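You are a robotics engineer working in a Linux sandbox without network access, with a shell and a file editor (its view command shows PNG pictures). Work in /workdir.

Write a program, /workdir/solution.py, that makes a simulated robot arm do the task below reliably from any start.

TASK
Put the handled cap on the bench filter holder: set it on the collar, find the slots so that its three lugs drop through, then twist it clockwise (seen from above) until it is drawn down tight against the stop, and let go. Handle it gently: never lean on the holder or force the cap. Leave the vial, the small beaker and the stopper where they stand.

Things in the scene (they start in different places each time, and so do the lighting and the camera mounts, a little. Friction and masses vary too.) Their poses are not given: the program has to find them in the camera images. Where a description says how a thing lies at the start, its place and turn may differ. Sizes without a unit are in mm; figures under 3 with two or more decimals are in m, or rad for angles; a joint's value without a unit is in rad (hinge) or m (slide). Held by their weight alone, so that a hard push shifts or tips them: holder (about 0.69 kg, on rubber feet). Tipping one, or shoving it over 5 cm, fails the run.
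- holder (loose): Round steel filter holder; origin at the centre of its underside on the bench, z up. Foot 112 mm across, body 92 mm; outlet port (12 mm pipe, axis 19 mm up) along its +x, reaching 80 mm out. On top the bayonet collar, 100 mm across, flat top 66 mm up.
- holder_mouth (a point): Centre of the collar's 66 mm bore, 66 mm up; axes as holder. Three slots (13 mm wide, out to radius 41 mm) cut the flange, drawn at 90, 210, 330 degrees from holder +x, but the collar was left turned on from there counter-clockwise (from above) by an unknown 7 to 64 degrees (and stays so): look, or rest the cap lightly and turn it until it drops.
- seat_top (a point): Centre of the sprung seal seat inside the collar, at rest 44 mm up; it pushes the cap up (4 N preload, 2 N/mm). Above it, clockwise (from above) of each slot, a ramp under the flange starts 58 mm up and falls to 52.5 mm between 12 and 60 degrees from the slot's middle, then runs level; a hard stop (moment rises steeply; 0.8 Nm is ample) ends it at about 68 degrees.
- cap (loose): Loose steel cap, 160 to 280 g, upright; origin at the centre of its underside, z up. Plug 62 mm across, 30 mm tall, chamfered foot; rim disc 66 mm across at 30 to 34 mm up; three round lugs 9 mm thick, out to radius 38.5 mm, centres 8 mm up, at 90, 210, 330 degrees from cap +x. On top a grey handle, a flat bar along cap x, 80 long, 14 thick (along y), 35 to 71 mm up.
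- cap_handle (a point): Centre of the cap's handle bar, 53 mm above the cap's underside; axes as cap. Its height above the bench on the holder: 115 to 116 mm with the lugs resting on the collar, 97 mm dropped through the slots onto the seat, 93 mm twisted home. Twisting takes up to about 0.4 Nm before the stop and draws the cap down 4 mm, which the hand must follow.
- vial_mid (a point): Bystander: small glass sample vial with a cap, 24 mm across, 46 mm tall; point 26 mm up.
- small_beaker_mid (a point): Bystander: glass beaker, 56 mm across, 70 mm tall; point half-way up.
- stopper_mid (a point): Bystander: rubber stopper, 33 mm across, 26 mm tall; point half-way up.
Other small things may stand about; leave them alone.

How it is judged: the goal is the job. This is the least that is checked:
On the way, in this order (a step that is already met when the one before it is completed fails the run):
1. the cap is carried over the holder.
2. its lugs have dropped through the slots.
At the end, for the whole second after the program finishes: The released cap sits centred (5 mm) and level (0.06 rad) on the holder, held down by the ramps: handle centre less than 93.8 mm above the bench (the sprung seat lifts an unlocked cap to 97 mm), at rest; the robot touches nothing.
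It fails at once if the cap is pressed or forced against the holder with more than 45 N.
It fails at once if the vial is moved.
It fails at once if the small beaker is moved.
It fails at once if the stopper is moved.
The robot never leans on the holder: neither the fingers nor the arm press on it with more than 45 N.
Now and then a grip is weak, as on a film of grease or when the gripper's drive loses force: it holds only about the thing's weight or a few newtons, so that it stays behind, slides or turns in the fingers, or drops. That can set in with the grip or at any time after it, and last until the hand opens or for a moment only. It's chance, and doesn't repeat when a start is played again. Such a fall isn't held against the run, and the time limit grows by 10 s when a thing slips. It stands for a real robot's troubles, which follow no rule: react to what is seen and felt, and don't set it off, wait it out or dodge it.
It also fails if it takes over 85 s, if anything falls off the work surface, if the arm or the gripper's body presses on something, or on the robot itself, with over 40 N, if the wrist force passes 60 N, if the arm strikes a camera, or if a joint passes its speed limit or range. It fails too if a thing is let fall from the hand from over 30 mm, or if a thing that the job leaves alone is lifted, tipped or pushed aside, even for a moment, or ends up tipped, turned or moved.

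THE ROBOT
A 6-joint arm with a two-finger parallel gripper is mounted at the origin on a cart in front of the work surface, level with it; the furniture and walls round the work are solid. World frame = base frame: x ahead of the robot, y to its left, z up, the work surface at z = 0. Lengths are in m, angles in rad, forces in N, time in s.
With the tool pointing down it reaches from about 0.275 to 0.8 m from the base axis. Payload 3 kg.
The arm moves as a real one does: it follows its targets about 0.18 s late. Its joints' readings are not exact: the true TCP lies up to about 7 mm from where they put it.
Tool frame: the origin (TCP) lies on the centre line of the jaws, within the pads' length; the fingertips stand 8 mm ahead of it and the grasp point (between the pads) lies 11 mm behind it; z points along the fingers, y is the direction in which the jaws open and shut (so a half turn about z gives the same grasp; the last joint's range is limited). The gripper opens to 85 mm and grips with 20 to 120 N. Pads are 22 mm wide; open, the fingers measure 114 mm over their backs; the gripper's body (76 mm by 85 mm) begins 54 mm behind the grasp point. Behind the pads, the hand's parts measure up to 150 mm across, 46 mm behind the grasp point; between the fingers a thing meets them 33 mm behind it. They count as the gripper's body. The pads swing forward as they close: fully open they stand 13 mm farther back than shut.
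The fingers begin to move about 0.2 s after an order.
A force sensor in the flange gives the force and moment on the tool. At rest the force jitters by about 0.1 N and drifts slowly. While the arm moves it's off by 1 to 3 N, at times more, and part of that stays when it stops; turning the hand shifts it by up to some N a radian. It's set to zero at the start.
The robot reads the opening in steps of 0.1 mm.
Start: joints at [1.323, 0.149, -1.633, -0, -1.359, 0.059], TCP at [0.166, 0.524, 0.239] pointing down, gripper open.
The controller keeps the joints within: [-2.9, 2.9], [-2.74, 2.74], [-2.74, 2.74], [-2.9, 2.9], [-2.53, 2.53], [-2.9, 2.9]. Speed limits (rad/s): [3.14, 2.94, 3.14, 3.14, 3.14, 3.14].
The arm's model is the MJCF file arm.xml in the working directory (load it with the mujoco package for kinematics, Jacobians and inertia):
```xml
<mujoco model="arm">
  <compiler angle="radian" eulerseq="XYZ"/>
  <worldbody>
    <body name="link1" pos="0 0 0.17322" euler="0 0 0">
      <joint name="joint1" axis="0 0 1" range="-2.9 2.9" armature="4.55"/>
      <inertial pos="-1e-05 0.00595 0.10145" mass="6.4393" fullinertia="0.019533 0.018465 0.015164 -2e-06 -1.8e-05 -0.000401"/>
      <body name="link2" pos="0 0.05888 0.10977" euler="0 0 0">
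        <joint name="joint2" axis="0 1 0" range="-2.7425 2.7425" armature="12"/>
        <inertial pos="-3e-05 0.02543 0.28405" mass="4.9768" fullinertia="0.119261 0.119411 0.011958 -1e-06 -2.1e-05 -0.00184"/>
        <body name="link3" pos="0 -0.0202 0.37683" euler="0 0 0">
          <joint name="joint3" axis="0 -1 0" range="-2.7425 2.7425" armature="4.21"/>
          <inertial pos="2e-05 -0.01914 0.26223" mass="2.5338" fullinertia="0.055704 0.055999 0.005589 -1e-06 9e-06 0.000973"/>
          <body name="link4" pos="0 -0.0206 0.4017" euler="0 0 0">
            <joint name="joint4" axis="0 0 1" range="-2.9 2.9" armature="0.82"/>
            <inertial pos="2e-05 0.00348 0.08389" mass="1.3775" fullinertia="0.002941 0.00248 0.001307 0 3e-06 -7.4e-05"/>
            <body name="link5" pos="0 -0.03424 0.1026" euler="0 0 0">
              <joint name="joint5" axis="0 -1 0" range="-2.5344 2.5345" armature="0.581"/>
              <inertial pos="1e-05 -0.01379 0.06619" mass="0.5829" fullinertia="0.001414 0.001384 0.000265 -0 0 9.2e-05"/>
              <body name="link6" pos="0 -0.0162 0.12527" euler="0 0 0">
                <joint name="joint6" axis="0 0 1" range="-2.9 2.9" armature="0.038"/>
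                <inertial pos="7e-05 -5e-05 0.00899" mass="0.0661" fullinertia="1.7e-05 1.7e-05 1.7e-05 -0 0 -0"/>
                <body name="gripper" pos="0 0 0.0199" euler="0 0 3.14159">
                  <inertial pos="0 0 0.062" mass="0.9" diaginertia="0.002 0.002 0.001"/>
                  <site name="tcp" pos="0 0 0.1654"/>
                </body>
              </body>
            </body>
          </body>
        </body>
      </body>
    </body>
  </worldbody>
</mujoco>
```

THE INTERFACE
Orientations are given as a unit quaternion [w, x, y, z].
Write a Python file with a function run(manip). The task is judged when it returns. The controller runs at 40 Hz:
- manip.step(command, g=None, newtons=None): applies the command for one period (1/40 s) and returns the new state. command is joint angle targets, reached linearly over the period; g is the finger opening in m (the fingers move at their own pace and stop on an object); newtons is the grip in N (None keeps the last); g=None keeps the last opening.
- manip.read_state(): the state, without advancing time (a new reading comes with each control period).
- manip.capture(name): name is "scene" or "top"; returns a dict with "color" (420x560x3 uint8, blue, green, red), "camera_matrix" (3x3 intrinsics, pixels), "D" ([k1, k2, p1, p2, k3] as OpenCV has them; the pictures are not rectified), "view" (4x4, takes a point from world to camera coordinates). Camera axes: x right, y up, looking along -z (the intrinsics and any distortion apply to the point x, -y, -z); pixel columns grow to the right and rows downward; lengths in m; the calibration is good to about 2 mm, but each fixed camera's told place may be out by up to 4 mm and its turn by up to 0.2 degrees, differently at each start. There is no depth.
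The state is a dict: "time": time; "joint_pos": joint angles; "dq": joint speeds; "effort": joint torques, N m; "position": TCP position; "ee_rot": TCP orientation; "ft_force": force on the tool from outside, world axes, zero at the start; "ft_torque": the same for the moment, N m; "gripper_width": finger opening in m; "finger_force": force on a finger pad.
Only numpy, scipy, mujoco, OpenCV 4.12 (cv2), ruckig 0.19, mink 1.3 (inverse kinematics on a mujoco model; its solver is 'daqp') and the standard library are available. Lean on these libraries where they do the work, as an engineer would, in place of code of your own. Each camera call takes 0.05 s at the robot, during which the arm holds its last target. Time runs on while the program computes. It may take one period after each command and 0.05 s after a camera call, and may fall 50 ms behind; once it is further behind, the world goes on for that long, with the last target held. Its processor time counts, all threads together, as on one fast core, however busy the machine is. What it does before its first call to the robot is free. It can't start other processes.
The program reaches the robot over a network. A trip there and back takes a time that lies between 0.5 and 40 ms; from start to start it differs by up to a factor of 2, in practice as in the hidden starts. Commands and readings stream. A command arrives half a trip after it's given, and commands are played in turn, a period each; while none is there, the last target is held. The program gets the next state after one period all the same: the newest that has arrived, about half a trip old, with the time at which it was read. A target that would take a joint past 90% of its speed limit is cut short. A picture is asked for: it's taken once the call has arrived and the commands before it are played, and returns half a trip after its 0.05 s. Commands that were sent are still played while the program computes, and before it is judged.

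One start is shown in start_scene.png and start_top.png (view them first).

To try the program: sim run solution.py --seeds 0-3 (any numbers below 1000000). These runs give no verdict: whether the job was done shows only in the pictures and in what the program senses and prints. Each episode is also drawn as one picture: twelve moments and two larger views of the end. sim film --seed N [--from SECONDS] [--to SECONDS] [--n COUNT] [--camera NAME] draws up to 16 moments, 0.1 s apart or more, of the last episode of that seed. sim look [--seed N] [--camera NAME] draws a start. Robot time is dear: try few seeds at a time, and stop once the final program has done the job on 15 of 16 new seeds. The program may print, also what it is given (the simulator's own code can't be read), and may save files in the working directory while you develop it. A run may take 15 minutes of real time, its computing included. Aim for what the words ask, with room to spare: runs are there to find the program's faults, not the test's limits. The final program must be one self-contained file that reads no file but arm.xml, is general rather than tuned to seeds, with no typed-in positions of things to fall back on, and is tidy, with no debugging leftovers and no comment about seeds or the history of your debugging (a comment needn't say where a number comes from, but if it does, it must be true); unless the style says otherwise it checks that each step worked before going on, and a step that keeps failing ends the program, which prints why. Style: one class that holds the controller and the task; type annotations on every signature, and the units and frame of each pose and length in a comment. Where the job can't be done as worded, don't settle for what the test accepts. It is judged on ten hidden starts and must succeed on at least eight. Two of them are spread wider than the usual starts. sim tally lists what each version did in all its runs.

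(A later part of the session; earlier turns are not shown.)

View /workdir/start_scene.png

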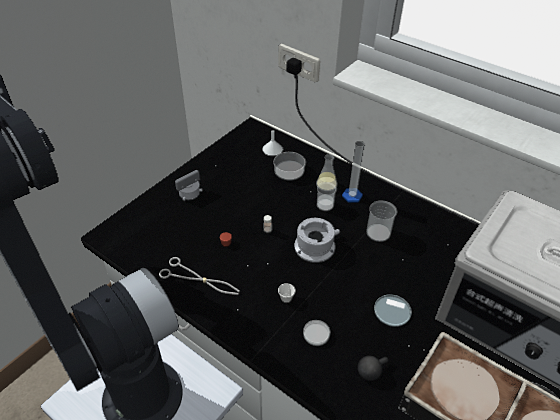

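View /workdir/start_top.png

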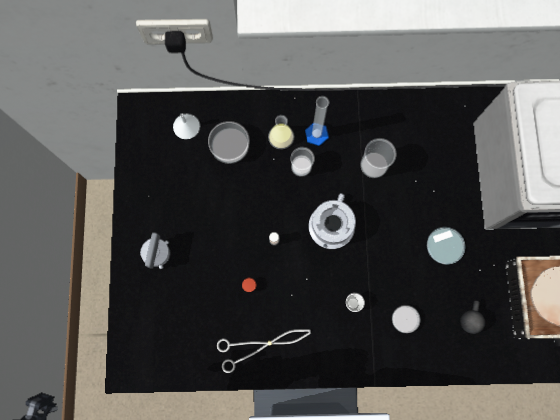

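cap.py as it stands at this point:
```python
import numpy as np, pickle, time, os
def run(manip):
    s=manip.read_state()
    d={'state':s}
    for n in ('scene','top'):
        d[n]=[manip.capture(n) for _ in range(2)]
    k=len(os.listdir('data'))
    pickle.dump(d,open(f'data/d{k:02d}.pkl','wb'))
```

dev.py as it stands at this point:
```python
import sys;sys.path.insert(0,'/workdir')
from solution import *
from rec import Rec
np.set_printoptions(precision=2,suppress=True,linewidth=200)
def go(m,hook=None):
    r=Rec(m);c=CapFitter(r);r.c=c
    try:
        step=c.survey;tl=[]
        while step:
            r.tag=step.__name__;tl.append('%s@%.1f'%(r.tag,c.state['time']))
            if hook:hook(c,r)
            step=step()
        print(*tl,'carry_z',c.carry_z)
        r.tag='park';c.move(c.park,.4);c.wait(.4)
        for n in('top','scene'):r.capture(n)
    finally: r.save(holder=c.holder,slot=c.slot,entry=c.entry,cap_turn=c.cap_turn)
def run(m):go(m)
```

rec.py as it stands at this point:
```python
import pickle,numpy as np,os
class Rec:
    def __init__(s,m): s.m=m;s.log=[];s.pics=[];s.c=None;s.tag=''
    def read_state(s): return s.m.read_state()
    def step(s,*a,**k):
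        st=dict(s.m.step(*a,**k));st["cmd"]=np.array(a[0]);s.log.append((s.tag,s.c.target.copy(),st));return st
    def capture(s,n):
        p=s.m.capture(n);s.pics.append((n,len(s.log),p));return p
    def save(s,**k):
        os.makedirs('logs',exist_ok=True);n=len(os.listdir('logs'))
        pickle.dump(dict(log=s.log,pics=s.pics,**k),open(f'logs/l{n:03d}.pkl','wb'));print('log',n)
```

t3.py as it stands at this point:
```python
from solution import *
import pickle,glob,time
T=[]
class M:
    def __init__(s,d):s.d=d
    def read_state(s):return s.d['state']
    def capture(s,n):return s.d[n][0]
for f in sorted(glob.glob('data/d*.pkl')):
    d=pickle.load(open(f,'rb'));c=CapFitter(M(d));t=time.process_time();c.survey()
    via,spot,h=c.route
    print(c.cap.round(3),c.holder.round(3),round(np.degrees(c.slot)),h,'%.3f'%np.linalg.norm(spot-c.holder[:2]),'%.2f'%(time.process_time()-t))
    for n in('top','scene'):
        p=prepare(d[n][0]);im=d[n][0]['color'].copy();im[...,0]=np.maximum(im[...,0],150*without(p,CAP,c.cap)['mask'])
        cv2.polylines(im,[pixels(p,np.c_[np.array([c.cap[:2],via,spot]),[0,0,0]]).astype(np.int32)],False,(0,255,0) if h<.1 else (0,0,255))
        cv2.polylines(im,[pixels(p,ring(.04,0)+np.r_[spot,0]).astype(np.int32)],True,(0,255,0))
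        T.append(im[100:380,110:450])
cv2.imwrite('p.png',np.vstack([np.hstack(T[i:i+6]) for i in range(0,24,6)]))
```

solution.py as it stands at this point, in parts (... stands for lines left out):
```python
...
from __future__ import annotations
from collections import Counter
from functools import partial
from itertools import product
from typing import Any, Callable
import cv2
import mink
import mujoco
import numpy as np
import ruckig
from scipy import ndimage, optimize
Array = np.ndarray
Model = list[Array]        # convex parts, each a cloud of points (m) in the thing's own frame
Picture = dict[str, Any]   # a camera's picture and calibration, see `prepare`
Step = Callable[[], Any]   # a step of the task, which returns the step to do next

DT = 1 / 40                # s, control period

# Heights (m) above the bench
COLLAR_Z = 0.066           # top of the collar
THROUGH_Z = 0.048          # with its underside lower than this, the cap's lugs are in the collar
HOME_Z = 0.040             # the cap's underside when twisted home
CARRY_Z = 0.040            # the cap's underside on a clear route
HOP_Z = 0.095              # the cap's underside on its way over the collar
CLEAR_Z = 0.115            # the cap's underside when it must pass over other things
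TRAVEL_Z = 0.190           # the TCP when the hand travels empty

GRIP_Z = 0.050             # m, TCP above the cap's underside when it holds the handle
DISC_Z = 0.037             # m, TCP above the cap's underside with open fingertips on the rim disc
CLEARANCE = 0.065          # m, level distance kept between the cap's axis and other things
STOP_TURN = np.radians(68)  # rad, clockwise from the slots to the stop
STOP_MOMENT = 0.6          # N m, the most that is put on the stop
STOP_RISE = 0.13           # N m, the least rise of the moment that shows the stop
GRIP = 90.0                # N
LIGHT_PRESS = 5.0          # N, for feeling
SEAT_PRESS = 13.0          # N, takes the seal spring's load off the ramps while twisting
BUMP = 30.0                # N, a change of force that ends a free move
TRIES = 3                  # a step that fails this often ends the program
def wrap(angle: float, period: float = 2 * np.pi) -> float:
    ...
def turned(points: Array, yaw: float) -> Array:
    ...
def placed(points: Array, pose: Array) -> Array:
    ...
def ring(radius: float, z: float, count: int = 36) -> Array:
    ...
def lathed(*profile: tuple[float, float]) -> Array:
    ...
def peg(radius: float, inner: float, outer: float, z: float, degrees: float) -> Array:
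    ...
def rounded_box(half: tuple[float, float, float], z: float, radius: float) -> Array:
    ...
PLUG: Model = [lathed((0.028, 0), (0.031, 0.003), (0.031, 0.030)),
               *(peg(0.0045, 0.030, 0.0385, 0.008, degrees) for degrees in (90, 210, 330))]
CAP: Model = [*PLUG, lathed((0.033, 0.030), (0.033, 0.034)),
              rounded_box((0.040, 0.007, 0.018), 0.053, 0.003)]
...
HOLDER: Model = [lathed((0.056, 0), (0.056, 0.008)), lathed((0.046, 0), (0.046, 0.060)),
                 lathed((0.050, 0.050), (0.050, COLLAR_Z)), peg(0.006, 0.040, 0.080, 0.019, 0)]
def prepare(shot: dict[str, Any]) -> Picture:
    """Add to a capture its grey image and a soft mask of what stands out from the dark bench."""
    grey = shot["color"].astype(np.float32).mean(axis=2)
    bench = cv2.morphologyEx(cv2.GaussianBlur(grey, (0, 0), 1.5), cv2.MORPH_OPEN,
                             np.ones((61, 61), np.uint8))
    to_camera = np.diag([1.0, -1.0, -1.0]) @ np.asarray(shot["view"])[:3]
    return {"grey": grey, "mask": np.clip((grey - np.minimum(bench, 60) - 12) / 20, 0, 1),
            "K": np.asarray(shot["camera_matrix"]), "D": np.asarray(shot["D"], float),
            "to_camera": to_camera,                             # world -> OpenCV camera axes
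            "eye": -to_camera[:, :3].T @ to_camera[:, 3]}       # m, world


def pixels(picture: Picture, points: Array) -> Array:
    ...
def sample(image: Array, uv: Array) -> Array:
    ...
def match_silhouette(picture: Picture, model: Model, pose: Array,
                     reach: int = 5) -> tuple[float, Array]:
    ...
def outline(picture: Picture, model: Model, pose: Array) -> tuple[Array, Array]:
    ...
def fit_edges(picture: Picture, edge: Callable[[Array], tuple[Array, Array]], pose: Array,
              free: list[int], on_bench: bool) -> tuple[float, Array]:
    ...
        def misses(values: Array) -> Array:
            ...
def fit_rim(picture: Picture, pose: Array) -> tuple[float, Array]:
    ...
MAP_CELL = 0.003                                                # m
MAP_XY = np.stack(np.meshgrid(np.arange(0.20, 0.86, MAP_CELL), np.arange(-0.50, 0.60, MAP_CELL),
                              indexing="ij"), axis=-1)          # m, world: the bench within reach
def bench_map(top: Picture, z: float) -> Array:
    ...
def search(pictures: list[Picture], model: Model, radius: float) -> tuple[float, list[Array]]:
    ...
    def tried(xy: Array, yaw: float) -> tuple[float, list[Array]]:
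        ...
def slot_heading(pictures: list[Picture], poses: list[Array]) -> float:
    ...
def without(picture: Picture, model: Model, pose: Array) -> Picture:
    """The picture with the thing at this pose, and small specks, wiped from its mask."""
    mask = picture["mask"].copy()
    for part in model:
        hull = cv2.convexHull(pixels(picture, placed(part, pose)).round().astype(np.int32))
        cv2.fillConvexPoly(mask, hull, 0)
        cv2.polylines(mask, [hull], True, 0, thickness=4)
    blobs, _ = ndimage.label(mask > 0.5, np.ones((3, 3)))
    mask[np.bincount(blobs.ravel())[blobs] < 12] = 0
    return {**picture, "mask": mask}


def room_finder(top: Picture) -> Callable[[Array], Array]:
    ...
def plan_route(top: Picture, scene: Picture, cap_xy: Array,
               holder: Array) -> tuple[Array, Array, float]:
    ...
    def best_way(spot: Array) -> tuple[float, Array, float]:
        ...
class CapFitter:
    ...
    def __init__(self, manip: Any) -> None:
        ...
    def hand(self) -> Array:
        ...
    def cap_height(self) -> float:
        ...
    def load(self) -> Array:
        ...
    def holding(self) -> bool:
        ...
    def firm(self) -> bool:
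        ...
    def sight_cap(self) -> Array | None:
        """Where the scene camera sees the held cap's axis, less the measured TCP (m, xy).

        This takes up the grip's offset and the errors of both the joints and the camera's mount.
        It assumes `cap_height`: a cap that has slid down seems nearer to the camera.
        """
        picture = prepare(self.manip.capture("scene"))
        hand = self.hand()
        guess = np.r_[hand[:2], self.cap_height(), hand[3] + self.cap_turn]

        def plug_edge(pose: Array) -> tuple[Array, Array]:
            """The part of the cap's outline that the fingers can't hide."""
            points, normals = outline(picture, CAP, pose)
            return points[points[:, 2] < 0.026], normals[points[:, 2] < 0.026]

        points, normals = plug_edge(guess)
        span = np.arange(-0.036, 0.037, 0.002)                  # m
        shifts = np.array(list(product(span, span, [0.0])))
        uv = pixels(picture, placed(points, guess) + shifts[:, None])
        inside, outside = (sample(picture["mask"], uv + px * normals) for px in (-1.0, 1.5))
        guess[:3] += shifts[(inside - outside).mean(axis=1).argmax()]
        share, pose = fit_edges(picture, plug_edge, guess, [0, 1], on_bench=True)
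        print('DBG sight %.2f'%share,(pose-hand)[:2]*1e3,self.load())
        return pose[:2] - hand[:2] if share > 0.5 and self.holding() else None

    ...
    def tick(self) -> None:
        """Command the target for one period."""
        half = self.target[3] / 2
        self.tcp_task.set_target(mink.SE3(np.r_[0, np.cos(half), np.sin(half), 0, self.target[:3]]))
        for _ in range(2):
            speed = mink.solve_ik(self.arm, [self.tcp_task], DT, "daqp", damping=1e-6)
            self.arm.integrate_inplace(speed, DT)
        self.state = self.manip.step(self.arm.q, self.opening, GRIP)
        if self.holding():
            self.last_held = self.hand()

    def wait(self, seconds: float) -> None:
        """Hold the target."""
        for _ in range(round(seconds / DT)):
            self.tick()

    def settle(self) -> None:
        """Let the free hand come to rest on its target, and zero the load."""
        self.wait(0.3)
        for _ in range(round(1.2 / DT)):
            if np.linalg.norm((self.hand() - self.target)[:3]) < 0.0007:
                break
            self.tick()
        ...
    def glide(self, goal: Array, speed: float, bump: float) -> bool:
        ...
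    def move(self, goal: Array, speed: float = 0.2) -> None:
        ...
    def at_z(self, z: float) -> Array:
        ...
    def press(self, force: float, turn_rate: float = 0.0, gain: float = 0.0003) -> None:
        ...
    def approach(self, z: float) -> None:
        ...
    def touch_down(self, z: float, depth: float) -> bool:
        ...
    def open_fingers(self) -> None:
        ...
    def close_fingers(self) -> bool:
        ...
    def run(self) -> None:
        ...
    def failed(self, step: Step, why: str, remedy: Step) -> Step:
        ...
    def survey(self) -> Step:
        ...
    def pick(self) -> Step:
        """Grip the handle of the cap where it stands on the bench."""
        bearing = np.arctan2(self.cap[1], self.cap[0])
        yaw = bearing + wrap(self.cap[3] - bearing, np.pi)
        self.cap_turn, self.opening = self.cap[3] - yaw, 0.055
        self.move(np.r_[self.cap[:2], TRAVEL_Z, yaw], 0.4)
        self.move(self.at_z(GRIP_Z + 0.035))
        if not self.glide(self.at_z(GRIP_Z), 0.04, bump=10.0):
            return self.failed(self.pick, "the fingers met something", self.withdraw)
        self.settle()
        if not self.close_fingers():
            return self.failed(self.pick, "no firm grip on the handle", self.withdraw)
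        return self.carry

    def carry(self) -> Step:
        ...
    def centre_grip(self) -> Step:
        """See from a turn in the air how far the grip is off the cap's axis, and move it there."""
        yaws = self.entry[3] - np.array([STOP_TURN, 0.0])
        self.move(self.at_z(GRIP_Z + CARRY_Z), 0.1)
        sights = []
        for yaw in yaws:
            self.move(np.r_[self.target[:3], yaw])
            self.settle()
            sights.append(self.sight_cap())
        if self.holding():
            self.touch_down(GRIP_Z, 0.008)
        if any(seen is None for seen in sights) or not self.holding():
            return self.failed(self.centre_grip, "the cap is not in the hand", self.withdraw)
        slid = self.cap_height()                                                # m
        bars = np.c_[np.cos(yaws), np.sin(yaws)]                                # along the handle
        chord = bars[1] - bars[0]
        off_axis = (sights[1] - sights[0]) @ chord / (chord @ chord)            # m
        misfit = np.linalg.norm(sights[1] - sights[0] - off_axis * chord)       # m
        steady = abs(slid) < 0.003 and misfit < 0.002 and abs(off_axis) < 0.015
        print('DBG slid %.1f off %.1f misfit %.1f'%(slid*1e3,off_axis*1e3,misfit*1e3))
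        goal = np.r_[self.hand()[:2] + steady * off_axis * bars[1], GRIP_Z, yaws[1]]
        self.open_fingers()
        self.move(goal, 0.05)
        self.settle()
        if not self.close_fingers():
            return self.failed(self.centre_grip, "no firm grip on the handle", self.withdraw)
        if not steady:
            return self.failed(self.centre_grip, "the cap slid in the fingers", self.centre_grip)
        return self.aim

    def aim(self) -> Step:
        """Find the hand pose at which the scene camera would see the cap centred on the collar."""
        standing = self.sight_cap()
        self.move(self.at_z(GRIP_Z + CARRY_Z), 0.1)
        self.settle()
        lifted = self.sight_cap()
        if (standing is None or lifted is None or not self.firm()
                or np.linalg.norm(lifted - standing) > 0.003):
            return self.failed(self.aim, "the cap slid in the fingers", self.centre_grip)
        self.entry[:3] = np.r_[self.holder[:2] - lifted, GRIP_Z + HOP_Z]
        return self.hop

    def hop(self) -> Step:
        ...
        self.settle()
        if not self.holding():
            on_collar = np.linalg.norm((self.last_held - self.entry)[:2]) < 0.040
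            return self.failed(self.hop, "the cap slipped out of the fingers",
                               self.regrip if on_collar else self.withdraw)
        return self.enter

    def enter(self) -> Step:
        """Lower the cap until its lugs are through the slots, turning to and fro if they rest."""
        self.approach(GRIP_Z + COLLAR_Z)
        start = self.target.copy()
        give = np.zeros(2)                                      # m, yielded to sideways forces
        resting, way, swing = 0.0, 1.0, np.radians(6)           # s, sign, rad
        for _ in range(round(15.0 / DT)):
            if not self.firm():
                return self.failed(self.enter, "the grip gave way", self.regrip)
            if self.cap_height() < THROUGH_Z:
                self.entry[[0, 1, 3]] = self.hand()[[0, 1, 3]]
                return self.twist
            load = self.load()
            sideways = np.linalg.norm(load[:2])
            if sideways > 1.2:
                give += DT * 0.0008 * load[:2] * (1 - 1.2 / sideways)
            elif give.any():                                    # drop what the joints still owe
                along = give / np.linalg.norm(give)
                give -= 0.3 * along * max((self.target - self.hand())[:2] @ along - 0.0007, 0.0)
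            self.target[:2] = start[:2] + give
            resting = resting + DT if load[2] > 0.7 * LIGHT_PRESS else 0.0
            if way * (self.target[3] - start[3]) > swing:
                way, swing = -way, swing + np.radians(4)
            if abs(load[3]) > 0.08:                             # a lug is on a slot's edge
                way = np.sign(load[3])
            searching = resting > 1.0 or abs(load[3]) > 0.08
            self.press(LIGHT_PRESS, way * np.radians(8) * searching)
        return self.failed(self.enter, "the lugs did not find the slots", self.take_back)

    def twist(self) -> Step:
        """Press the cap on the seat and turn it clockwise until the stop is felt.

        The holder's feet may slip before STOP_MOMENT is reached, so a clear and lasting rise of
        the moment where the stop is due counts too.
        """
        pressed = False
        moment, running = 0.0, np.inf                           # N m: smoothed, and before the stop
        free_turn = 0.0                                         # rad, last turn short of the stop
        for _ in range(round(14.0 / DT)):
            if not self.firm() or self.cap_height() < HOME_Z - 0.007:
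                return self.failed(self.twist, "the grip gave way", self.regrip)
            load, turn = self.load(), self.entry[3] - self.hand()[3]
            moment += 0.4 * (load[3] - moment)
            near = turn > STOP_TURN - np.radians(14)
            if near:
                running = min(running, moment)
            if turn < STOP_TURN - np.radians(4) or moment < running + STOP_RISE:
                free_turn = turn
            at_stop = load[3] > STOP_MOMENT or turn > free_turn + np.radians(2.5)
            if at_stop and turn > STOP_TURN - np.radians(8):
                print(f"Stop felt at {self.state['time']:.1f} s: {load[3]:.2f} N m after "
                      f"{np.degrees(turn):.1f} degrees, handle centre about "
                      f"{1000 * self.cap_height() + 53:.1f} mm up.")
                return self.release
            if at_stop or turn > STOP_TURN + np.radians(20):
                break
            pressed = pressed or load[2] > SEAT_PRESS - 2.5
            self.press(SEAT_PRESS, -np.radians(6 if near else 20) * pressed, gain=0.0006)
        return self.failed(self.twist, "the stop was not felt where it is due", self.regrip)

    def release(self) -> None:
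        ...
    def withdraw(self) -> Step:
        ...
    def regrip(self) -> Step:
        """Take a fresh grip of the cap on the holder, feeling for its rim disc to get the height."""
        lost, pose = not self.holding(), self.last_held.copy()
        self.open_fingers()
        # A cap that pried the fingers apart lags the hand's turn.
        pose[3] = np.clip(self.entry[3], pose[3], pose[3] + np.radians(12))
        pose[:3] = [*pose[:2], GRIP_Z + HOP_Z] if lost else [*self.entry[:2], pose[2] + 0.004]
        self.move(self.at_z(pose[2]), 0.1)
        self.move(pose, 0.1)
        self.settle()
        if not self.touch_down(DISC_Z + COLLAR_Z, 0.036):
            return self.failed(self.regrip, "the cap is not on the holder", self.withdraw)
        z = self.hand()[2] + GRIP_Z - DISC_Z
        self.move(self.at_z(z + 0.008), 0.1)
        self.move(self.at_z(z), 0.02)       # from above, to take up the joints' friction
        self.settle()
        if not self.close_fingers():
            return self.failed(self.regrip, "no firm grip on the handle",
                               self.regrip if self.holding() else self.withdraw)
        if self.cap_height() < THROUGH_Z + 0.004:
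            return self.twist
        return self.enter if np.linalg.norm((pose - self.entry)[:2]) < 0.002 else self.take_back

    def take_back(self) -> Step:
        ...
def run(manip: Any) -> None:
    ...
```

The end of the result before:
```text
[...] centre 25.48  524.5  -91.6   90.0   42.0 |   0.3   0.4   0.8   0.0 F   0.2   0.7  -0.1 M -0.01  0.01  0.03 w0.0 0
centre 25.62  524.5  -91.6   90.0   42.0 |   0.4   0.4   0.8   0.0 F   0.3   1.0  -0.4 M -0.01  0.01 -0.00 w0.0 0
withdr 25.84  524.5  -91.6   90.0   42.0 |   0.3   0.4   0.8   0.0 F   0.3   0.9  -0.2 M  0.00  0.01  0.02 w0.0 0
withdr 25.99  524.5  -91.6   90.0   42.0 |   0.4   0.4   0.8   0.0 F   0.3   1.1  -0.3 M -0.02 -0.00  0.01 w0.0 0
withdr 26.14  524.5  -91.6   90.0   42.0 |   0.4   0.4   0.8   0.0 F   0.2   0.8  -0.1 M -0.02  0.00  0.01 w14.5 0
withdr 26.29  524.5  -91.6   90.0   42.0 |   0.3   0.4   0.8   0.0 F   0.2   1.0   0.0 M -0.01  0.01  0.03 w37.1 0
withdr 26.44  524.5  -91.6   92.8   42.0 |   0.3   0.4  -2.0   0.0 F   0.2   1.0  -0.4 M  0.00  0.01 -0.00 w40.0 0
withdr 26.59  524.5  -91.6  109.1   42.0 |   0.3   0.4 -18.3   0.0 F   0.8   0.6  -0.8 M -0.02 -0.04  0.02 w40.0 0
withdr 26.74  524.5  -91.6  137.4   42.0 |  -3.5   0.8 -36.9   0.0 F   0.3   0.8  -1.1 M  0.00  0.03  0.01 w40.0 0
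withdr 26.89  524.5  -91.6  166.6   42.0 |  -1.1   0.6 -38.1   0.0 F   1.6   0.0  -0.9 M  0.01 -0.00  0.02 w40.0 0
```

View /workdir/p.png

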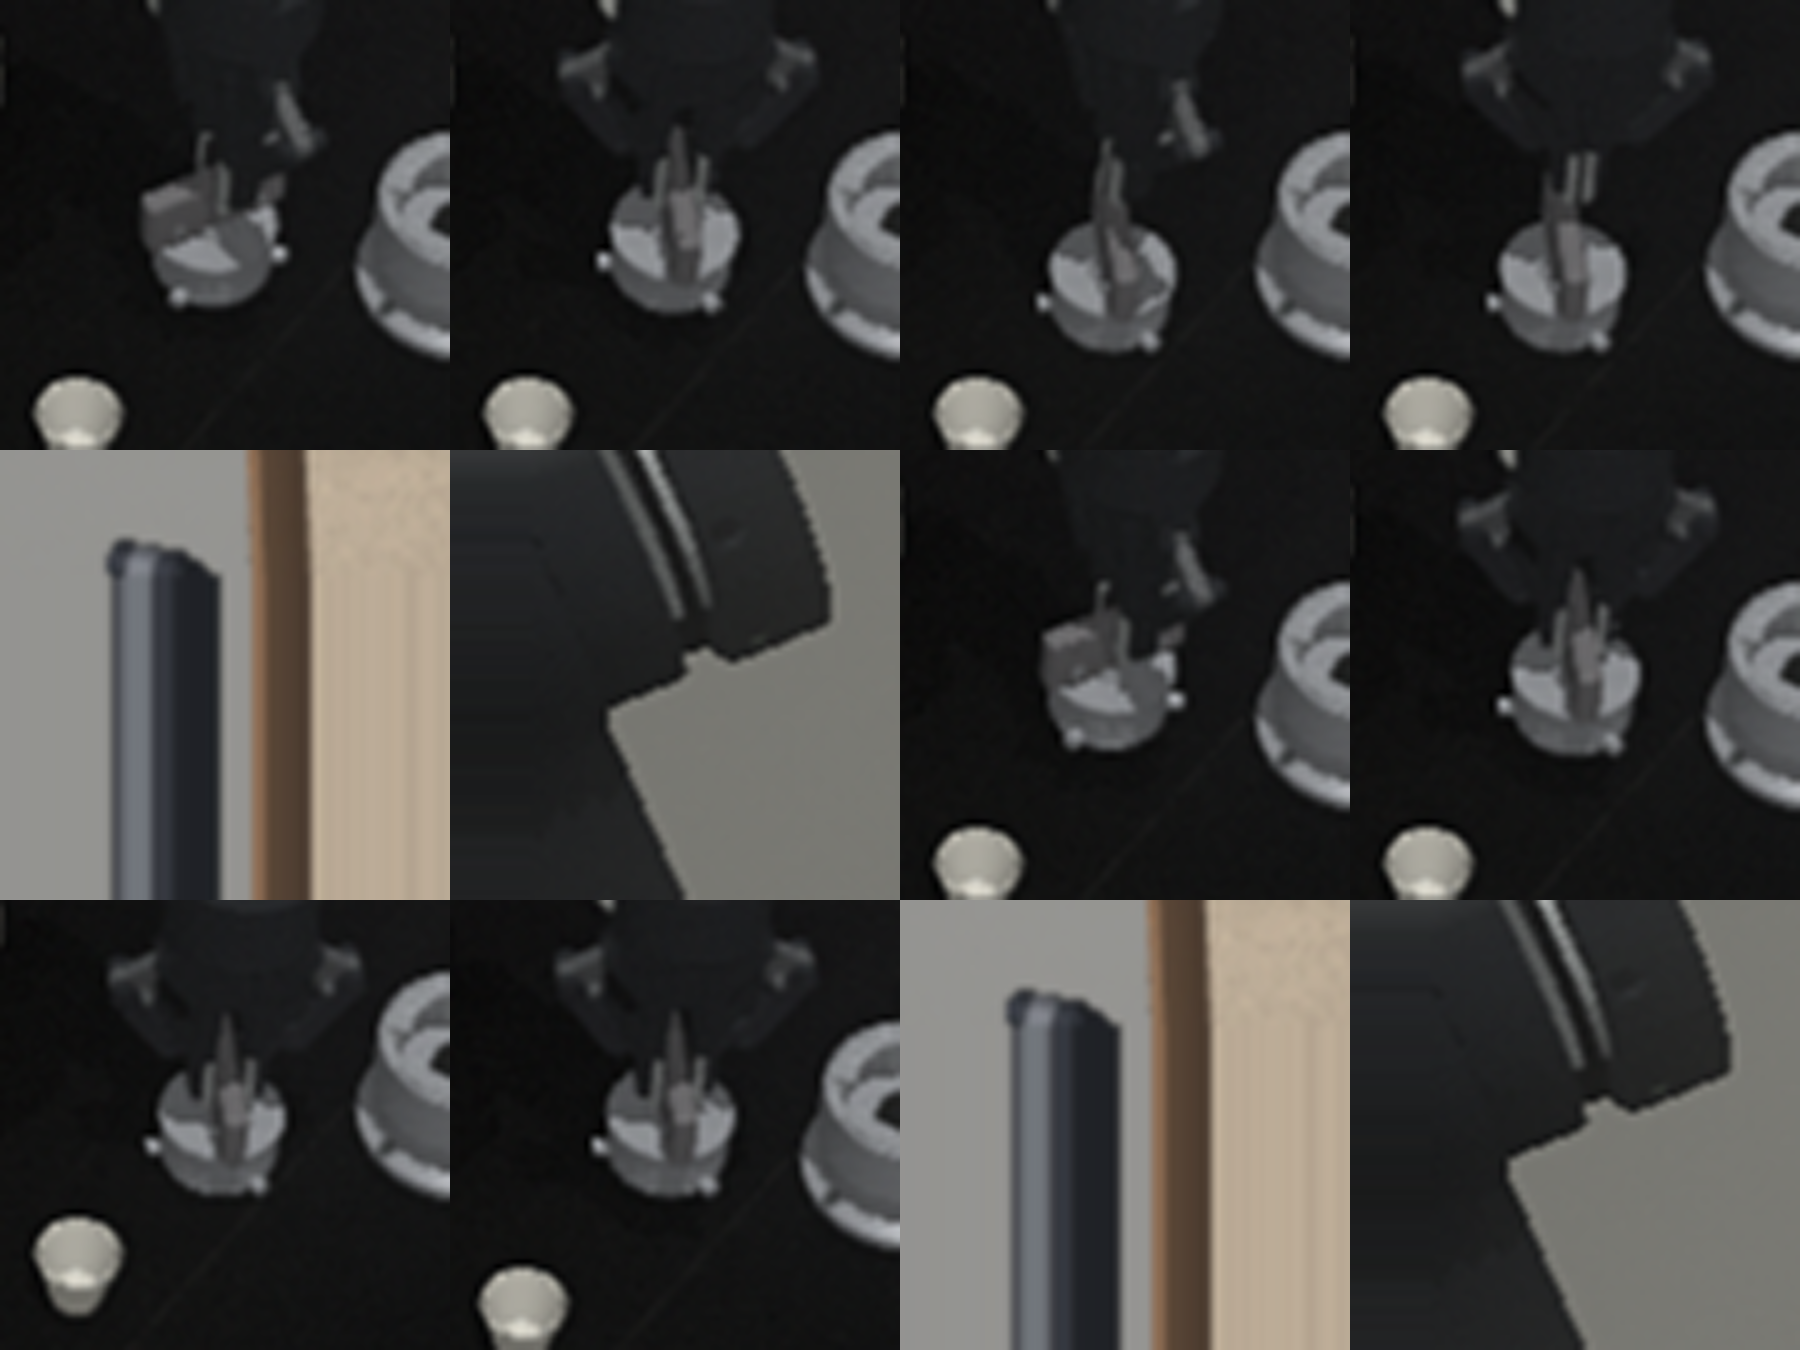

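```bash
cd /workdir; python - <<'E'
s=open('solution.py').read()
def rep(a,b):
    global s
    assert s.count(a)==1,a
    s=s.replace(a,b)
def between(a,b,new):
    global s
    s=s[:s.index(a)]+new+s[s.index(b):]
rep('''"mask": np.clip((grey - np.minimum(bench, 60) - 12) / 20, 0, 1),
''','''"mask": np.clip((grey - bench - 12) / 20, 0, 1),
            "surroundings": bench > 80,                         # large and bright: not the bench
''')
rep('''    """The picture with the thing at this pose, and small specks, wiped from its mask."""
    mask = picture["mask"].copy()
''','''    """The picture, its mask showing all that is not bare bench except the thing at this pose."""
    mask = np.maximum(picture["mask"], picture["surroundings"])
''')
rep("mask[np.bincount(blobs.ravel())[blobs] < 12] = 0\n","mask[np.bincount(blobs.ravel())[blobs] < 12] = 0            # specks\n")
rep("TRIES = 3 ","TRIES = 4 ")
rep("self.at_z(GRIP_Z), 0.04, bump","self.at_z(GRIP_Z), 0.03, bump")
rep('''        print('DBG sight %.2f'%share,(pose-hand)[:2]*1e3,self.load())
''','')
rep('''        print('DBG slid %.1f off %.1f misfit %.1f'%(slid*1e3,off_axis*1e3,misfit*1e3))
''','')
between("        self.move(self.at_z(GRIP_Z + CARRY_Z), 0.1)\n        sights","        slid = self.cap_height()",'''        if self.holding():
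            self.move(self.at_z(GRIP_Z + CARRY_Z), 0.1)
            self.wait(0.2)
        sights = []
        for yaw in yaws:
            if self.holding():
                self.move(np.r_[self.target[:3], yaw])
                self.settle()
                sights.append(self.sight_cap())
        standing = self.holding() and self.touch_down(GRIP_Z, 0.008)
        if not (standing and self.holding()):
            return self.failed(self.centre_grip, "the cap slipped out of the fingers", self.withdraw)
        if any(seen is None for seen in sights):
            return self.failed(self.centre_grip, "the held cap is not seen", self.withdraw)
''')
between("    def enter(self)","    def twist(self)",'''    def enter(self) -> Step:
        """Lower the cap until its lugs are through the slots, turning to and fro if they rest."""
        self.approach(GRIP_Z + COLLAR_Z)
        start = self.target.copy()
        give = np.zeros(2)                                      # m, yielded to sideways forces
        way, swing = 1.0, np.radians(6)                         # sense and reach (rad) of the search
        mark, stalled = self.cap_height(), 0.0                  # m, and s since it was last passed
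        while self.cap_height() > THROUGH_Z:
            load, height = self.load(), self.cap_height()
            mark, stalled = (height, 0.0) if height < mark - 0.001 else (mark, stalled + DT)
            in_slots = height < LUG_REST_Z - 0.0015
            if not self.holding():
                return self.failed(self.enter, "the cap slipped out of the fingers", self.regrip)
            if stalled > (3.5 if in_slots else 8.0):
                return self.failed(self.enter, "the cap sinks no farther", self.regrip)

            sideways = np.linalg.norm(load[:2])
            if sideways > 1.2:
                give += DT * 0.0008 * load[:2] * (1 - 1.2 / sideways)
            elif give.any():                                    # drop what the joints still owe
                along = give / np.linalg.norm(give)
                give -= 0.3 * along * max((self.target - self.hand())[:2] @ along - 0.0007, 0.0)
            self.target[:2] = start[:2] + give

            # A moment that friction on the collar can't explain comes from a slot's edge.
            on_edge = abs(load[3]) > (0.08 if in_slots else 0.12 + 0.03 * load[2])
            if on_edge:
                way = np.sign(load[3])
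            elif way * (self.target[3] - start[3]) > swing:
                way, swing = -way, swing + np.radians(5)
            searching = on_edge or (stalled > 1.2 and not in_slots)
            self.press(LIGHT_PRESS, way * np.radians(8) * searching)
        self.entry[[0, 1, 3]] = self.hand()[[0, 1, 3]]
        return self.twist

''')
rep("THROUGH_Z = 0.048 ","LUG_REST_Z = 0.0625        # the cap's underside with its lugs resting on the collar\nTHROUGH_Z = 0.048 ")
rep("HOME_Z = 0.040             # the cap's underside when twisted home\n","")
rep('''        free_turn = 0.0                                         # rad, last turn short of the stop
        for _ in range(round(14.0 / DT)):
            if not self.firm() or self.cap_height() < HOME_Z - 0.007:
''','''        free_turn = self.entry[3] - self.hand()[3]              # rad, last turn short of the stop
        most = max(free_turn, STOP_TURN) + np.radians(15)       # rad
        for _ in range(round(14.0 / DT)):
            if not self.firm():
''')
rep("turn > STOP_TURN + np.radians(20):","turn > most:")
rep("pressed = pressed or load[2] > SEAT_PRESS - 2.5","pressed = load[2] > SEAT_PRESS - (5.0 if pressed else 2.5)")
between("        lost, pose = not self.holding()","        self.move(self.at_z(pose[2]), 0.1)",'''        pose = self.last_held.copy()
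        if self.holding():
            # A handle that has pried the 22 mm wide pads apart lags the hand's turn.
            lag = np.clip((self.state["gripper_width"] - 0.014) / 0.022, 0.0, 0.3)      # rad
            pose = np.r_[self.entry[:2], pose[2] + 0.004, pose[3] + lag]
        else:
            pose[2] = GRIP_Z + HOP_Z
        self.open_fingers()
''')
rep('''        if self.cap_height() < THROUGH_Z + 0.004:
            return self.twist
        return self.enter if np.linalg.norm((pose - self.entry)[:2]) < 0.002 else self.take_back
''','''        return self.twist if self.cap_height() < THROUGH_Z + 0.003 else self.take_back
''')
open('solution.py','w').write(s)
E
sim run cap.py --seeds 20-43 | grep -c ': ran'
cat > t3.py <<'E'
from solution import *
import solution,pickle,glob,time
T=[]
class M:
    def __init__(s,d):s.d=d
    def read_state(s):return s.d['state']
    def capture(s,n):return s.d[n][0]
log=[]
for nm in('search','fit_rim'):
    def w(f):
        def g(*a):
            r=f(*a);log.append(r);return r
        return g
    setattr(solution,nm,w(getattr(solution,nm)))
for f in sorted(glob.glob('data/d*.pkl')):
    d=pickle.load(open(f,'rb'));c=CapFitter(M(d));log.clear();nx=c.survey()
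    P=[prepare(d[n][0]) for n in('top','scene')]
    flip=np.mean([match_silhouette(p,CAP,q+[0,0,0,np.pi])[0] for p,q in zip(P,log[0][1])])
    each=[round(np.degrees(slot_heading([p],[h[1]]))) for p,h in zip(P,log[2:])]
    bl=[int(np.max(sample(cv2.morphologyEx(cv2.GaussianBlur(p['grey'],(0,0),1.5),cv2.MORPH_OPEN,np.ones((61,61))),pixels(p,np.dstack([MAP_XY,0*MAP_XY[...,0]])[50:170,100:290])))) for p in P]
    print(f[-6:-4],nx.__name__,(c.cap[:2]*1e3).round(),(c.holder[:2]*1e3).round(),'scores',np.round([l[0] for l in log],2),'flip %.2f'%(log[0][0]-flip),each,'rel %.0f'%((np.degrees(c.slot-c.holder[3])-90)%120),c.carry_z,'%.3f'%np.linalg.norm(c.spot-c.holder[:2]),bl)
    for n,p in zip(('top','scene'),P):
        im=d[n][0]['color'].copy();im[...,0]=np.maximum(im[...,0],150*without(p,CAP,c.cap)['mask'])
        cv2.polylines(im,[pixels(p,np.c_[np.array([c.cap[:2],c.via,c.spot]),[0,0,0]]).astype(np.int32)],False,(0,255,0) if c.carry_z<.1 else (0,0,255))
        cv2.polylines(im,[pixels(p,ring(.04,0)+np.r_[c.spot,0]).astype(np.int32)],True,(0,255,0))
        T.append(im[100:360,110:440])
cv2.imwrite('p.png',np.vstack([np.hstack(T[i:i+6]) for i in range(24,72,6)]))
E
python t3.py
```

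View /workdir/p.png

```text
24
00 pick [626. 200.] [536. -14.] scores [0.89 0.88 0.88 0.98] flip 0.08 [11, 12] rel 16 0.115 0.145 [21, 28]
01 pick [550. -85.] [639. 249.] scores [0.92 0.91 0.88 0.95] flip 0.10 [5, 4] rel 10 0.04 0.151 [20, 10]
02 pick [543. 318.] [562.  -4.] scores [0.88 0.92 0.88 0.98] flip 0.08 [113, 112] rel 48 0.115 0.124 [18, 11]
03 pick [501. -35.] [556. 213.] scores [0.92 0.86 0.88 0.94] flip 0.10 [110, 108] rel 14 0.115 0.128 [20, 9]
04 pick [659.  42.] [554. 121.] scores [0.93 0.88 0.92 0.93] flip 0.10 [24, 25] rel 69 0.04 0.131 [18, 13]
05 pick [545. 351.] [505. -68.] scores [0.91 0.94 0.89 0.94] flip 0.09 [102, 104] rel 39 0.04 0.132 [19, 24]
06 pick [591. 167.] [ 503. -107.] scores [0.9  0.91 0.92 0.97] flip 0.09 [96, 97] rel 12 0.04 0.123 [39, 23]
07 pick [542.  61.] [524. 278.] scores [0.88 0.93 0.84 0.97] flip 0.10 [110, 107] rel 32 0.04 0.132 [17, 20]
08 pick [546. 270.] [557. -97.] scores [0.93 0.9  0.86 0.95] flip 0.10 [20, 23] rel 32 0.04 0.125 [18, 24]
09 pick [623. -79.] [459. 258.] scores [0.94 0.91 0.9  0.99] flip 0.13 [19, 18] rel 34 0.04 0.173 [17, 13]
10 pick [491. 250.] [ 622. -181.] scores [0.92 0.86 0.95 0.95] flip 0.10 [11, 12] rel 62 0.115 0.133 [28, 24]
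11 pick [442. 356.] [601. -29.] scores [0.9  0.88 0.9  0.98] flip 0.09 [107, 105] rel 47 0.04 0.129 [18, 10]
12 pick [581. 278.] [568. -47.] scores [0.92 0.93 0.91 0.94] flip 0.08 [110, 111] rel 46 0.04 0.136 [25, 12]
13 pick [475.  16.] [449. 184.] scores [0.87 0.87 0.71 0.89] flip 0.12 [4, 4] rel 34 0.04 0.173 [32, 7]
14 pick [632. 219.] [619.  22.] scores [0.9  0.89 0.88 0.96] flip 0.09 [103, 102] rel 33 0.04 0.126 [22, 17]
15 pick [610. -98.] [546. 308.] scores [0.91 0.89 0.88 0.95] flip 0.09 [19, 16] rel 38 0.04 0.132 [18, 28]
16 pick [522. 120.] [ 484. -200.] scores [0.91 0.93 0.89 0.97] flip 0.10 [103, 102] rel 18 0.04 0.133 [31, 11]
17 pick [ 578. -180.] [527. 351.] scores [0.88 0.93 0.87 0.94] flip 0.09 [27, 24] rel 55 0.115 0.125 [23, 14]
18 pick [609. 195.] [623. -44.] scores [0.94 0.89 0.9  0.98] flip 0.11 [117, 119] rel 13 0.04 0.132 [27, 11]
19 pick [650.  21.] [557. 237.] scores [0.89 0.92 0.9  0.97] flip 0.08 [19, 21] rel 61 0.04 0.131 [17, 12]
20 pick [497. 190.] [678.  57.] scores [0.93 0.87 0.95 0.93] flip 0.10 [114, 115] rel 49 0.04 0.132 [17, 27]
21 pick [633. -16.] [478. 157.] scores [0.9  0.89 0.72 0.95] flip 0.09 [15, 14] rel 39 0.115 0.167 [17, 10]
22 pick [518. 202.] [ 515. -131.] scores [0.9  0.91 0.91 0.98] flip 0.10 [18, 14] rel 40 0.04 0.124 [22, 9]
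23 pick [523. -90.] [441. 248.] scores [0.88 0.9  0.9  1.  ] flip 0.09 [97, 95] rel 26 0.04 0.160 [16, 27]
24 pick [609.   9.] [491. 185.] scores [0.9  0.9  0.83 0.97] flip 0.10 [112, 111] rel 37 0.04 0.148 [18, 29]
25 pick [ 534. -174.] [589. 293.] scores [0.9  0.91 0.87 0.95] flip 0.08 [115, 113] rel 33 0.04 0.122 [19, 14]
26 pick [621. 290.] [535. -66.] scores [0.92 0.92 0.9  1.  ] flip 0.08 [43, 39] rel 60 0.04 0.132 [36, 26]
27 pick [458.  11.] [459. 219.] scores [0.94 0.93 0.9  0.98] flip 0.12 [96, 98] rel 17 0.04 0.161 [34, 14]
28 pick [530. 233.] [610.  14.] scores [0.91 0.92 0.89 0.95] flip 0.10 [99, 99] rel 14 0.04 0.122 [29, 13]
29 pick [638. 277.] [ 502. -213.] scores [0.94 0.9  0.93 0.98] flip 0.10 [89, 90] rel 25 0.04 0.133 [17, 26]
30 pick [583. 259.] [485. -36.] scores [0.9  0.9  0.92 0.98] flip 0.09 [11, 15] rel 38 0.04 0.161 [30, 13]
31 pick [610. -70.] [524. 295.] scores [0.91 0.89 0.91 0.99] flip 0.10 [4, 4] rel 44 0.04 0.141 [18, 28]
32 pick [ 523. -111.] [504. 273.] scores [0.89 0.92 0.85 0.97] flip 0.11 [115, 113] rel 50 0.04 0.137 [27, 12]
33 pick [662. 173.] [541.  -3.] scores [0.84 0.9  0.81 0.96] flip 0.09 [29, 31] rel 40 0.115 0.133 [37, 12]
34 pick [395. 218.] [560. -48.] scores [0.93 0.9  0.91 0.97] flip 0.13 [107, 106] rel 31 0.115 0.126 [33, 13]
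35 pick [493. 269.] [601. -38.] scores [0.9  0.92 0.94 0.99] flip 0.09 [114, 115] rel 9 0.115 0.129 [17, 28]
```

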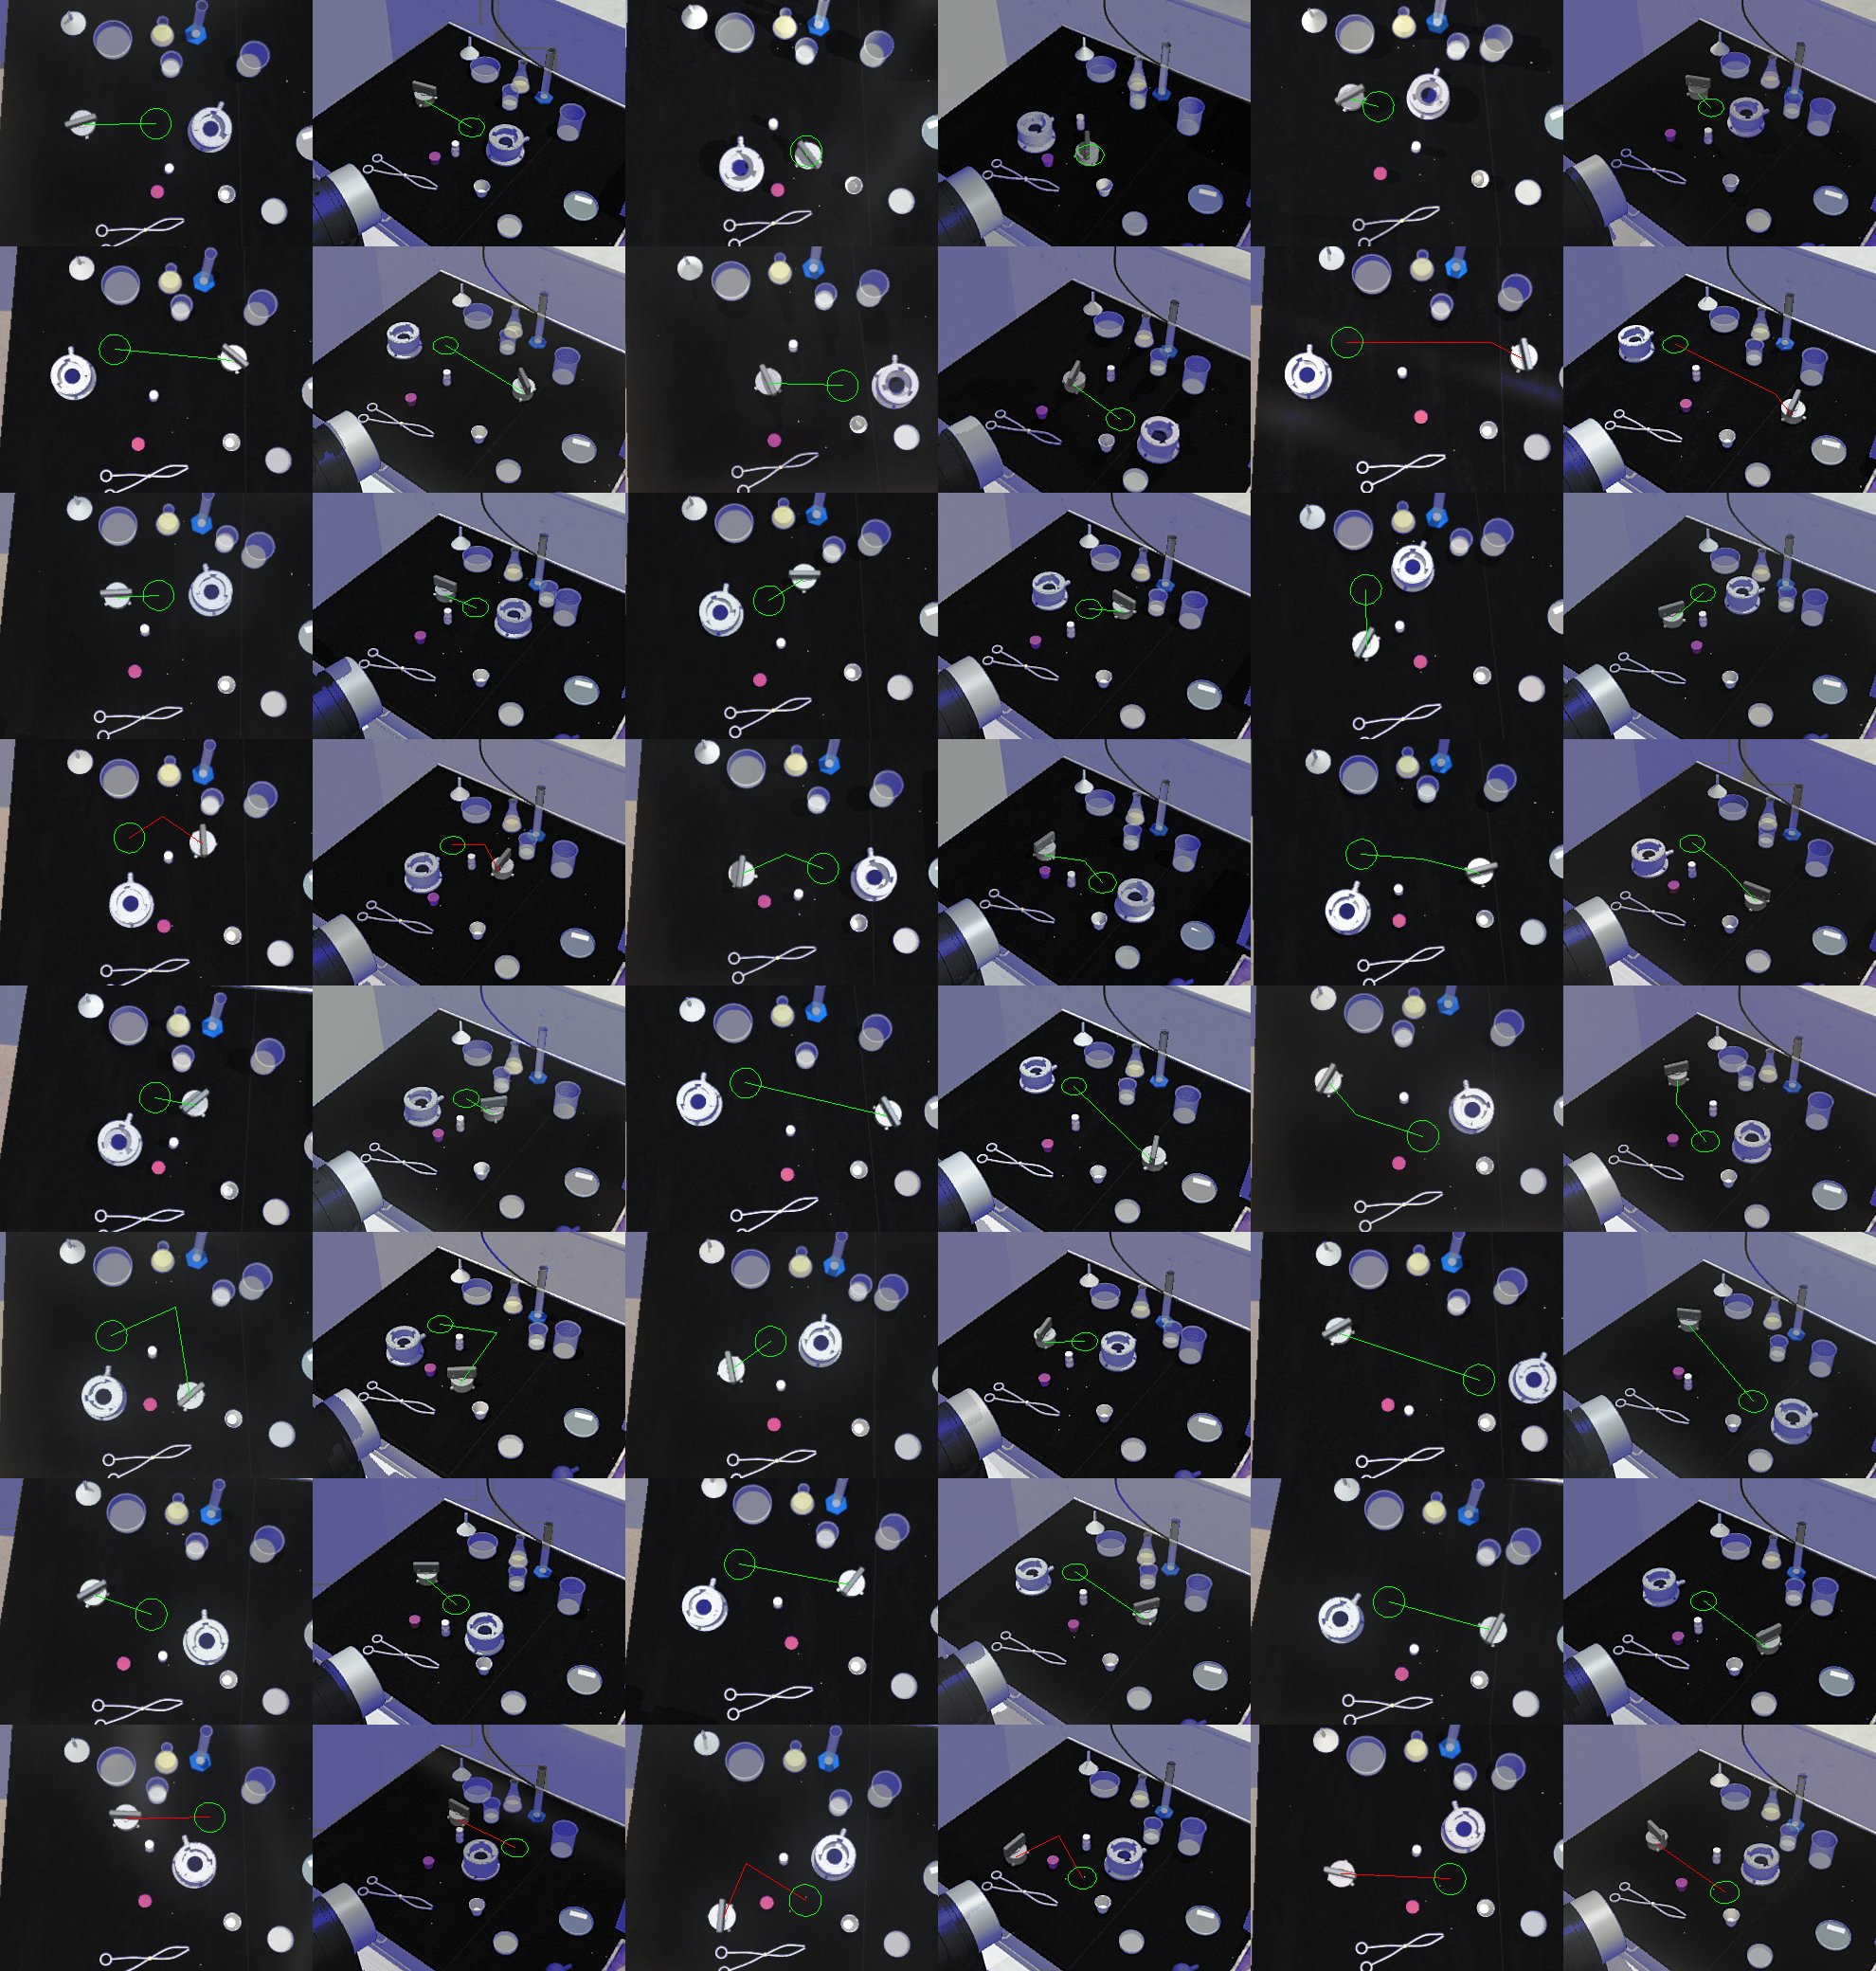

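```bash
cd /workdir; cat > f2.py <<'E'
import sys;sys.path.insert(0,'/workdir')
from dev import *
import rec
PLAN={0:('carry_drop',),1:('hop_slide',),2:('enter_drop',),3:('twist_weak',),4:('hop_drop',),5:('hop_slide',)}
HOL={0:(536,-14),1:(639,249),2:(562,-4),3:(556,213),4:(554,121),5:(505,-68)}
def run(m):
    S=dict(n=0,done=False,mode=None,c=None,r=None,g=0)
    class W:
        read_state=staticmethod(m.read_state);capture=staticmethod(m.capture)
        def step(s,q,g,N):
            c,r=S['c'],S['r']
            if c is not None and not S['done'] and r.tag not in('survey','pick'):
                k=min(HOL,key=lambda k:np.hypot(*(c.holder[:2]*1e3-HOL[k])));mode=PLAN[k][0]
                d=np.linalg.norm((c.hand()-c.entry)[:2])
                t={'carry_drop':(r.tag=='carry' and np.linalg.norm(c.hand()[:2]-c.cap[:2])>.1,12,.016),
                   'hop_slide':(r.tag=='hop' and d<.05,2 if k==1 else 3,.0142),
                   'hop_drop':(r.tag=='hop' and d<.02,12,.016),
                   'enter_drop':(r.tag=='enter' and c.cap_height()<.072,14,.016),
                   'twist_weak':(r.tag=='twist' and c.entry[3]-c.hand()[3]>.8,8,.016)}[mode]
                if t[0]:S.update(n=t[1],g=t[2],done=True);print('INJECT',mode,c.state['time'])
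            if S['n']>0:S['n']-=1;g=S['g']
            return m.step(q,g,N)
    def hook(c,r):S.update(c=c,r=r)
    go(W(),hook)
E
ls logs | wc -l; sim run f2.py --seeds 0-5 | grep -v 'drawn'
```

```text
14
seed 0: stopped at 20.62 s: the program stopped with an error, or used up its computing time (20.62 s, 5.97 s of it while the program computed)
  peaks (forces smoothed over 0.04 s; joint_speed as a share of its limit): {'wrist_N': 9.13, 'joint_speed': 0.45}
  printed:
    Traceback (most recent call last):
      File "/workdir/f2.py", line 24, in run
        go(W(),hook)
        ~~^^^^^^^^^^
      File "/workdir/dev.py", line 12, in go
        step=step()
      File "/workdir/solution.py", line 540, in survey
        return self.failed(self.survey, "no upright cap is seen on the bench", self.survey)
               ~~~~~~~~~~~^^^^^^^^^^^^^^^^^^^^^^^^^^^^^^^^^^^^^^^^^^^^^^^^^^^^^^^^^^^^^^^^^
      File "/workdir/solution.py", line 532, in failed
        raise RuntimeError(f"{step.__name__} failed {TRIES} times ({why})")
    RuntimeError: survey failed 4 times (no upright cap is seen on the bench)
    INJECT carry_drop 11.5
    12.3 s, carry: the cap slipped out of the fingers.
    15.9 s, survey: no upright cap is seen on the bench.
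    15.9 s, survey: no upright cap is seen on the bench.
    15.9 s, survey: no upright cap is seen on the bench.
    15.9 s, survey: no upright cap is seen on the bench.
    log 14
seed 1: ran (41.91 s, 1.55 s of it while the program computed)
  peaks (forces smoothed over 0.04 s; joint_speed as a share of its limit): {'wrist_N': 11.41, 'joint_speed': 0.47}
  printed:
    INJECT hop_slide 23.125
    Stop felt at 36.1 s: 0.61 N m after 68.6 degrees, handle centre about 95.6 mm up.
    Done at 38.1 s.
    survey@0.0 pick@0.0 carry@7.8 centre_grip@10.3 aim@20.0 hop@21.3 enter@23.9 twist@30.3 release@36.1 carry_z 0.04
    log 15
seed 2: ran (64.68 s, 1.57 s of it while the program computed)
  peaks (forces smoothed over 0.04 s; joint_speed as a share of its limit): {'wrist_N': 19.58, 'joint_speed': 0.47}
  printed:
    INJECT enter_drop 28.05
    38.8 s, enter: the cap sinks no farther.
    Stop felt at 58.7 s: 0.62 N m after 69.6 degrees, handle centre about 90.3 mm up.
    Done at 60.8 s.
    survey@0.0 pick@0.0 carry@7.3 centre_grip@12.0 aim@22.1 hop@23.3 enter@25.8 regrip@38.8 twist@52.4 release@58.7 carry_z 0.115
    log 17
seed 3: ran (62.67 s, 1.4 s of it while the program computed)
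  peaks (forces smoothed over 0.04 s; joint_speed as a share of its limit): {'wrist_N': 15.69, 'joint_speed': 0.49}
  printed:
    INJECT twist_weak 37.2
    37.5 s, twist: the grip gave way.
    45.1 s, twist: the grip gave way.
    Stop felt at 56.8 s: 0.63 N m after 68.8 degrees, handle centre about 91.6 mm up.
    Done at 58.8 s.
    survey@0.0 pick@0.0 carry@7.5 centre_grip@12.4 aim@22.6 hop@23.9 enter@26.5 twist@33.3 regrip@37.5 twist@45.0 regrip@45.1 twist@53.4 release@56.8 carry_z 0.115
    log 16
seed 4: ran (57.63 s, 1.92 s of it while the program computed)
  peaks (forces smoothed over 0.04 s; joint_speed as a share of its limit): {'wrist_N': 14.25, 'joint_speed': 0.47}
  printed:
    INJECT hop_slide 23.0333
    34.2 s, enter: the cap sinks no farther.
    Stop felt at 51.5 s: 0.44 N m after 67.3 degrees, handle centre about 90.7 mm up.
    Done at 53.5 s.
    survey@0.0 pick@0.0 carry@7.6 centre_grip@10.6 aim@20.0 hop@21.3 enter@24.3 regrip@34.2 twist@45.7 release@51.5 carry_z 0.04
    log 18
seed 5: ran (73.16 s, 3.72 s of it while the program computed)
  peaks (forces smoothed over 0.04 s; joint_speed as a share of its limit): {'wrist_N': 19.12, 'joint_speed': 0.47}
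  printed:
    8.7 s, carry: the cap slipped out of the fingers.
    31.9 s, centre_grip: the cap slid in the fingers.
    INJECT hop_drop 48.0083
    48.7 s, hop: the cap slipped out of the fingers.
    Stop felt at 67.5 s: 0.36 N m after 69.5 degrees, handle centre about 90.0 mm up.
    Done at 69.5 s.
    survey@0.0 pick@0.0 carry@7.9 withdraw@8.7 survey@12.4 pick@12.4 carry@20.2 centre_grip@22.4 centre_grip@31.9 aim@45.0 hop@46.2 regrip@48.7 twist@61.2 release@67.5 carry_z 0.04
    log 19
6 run
```

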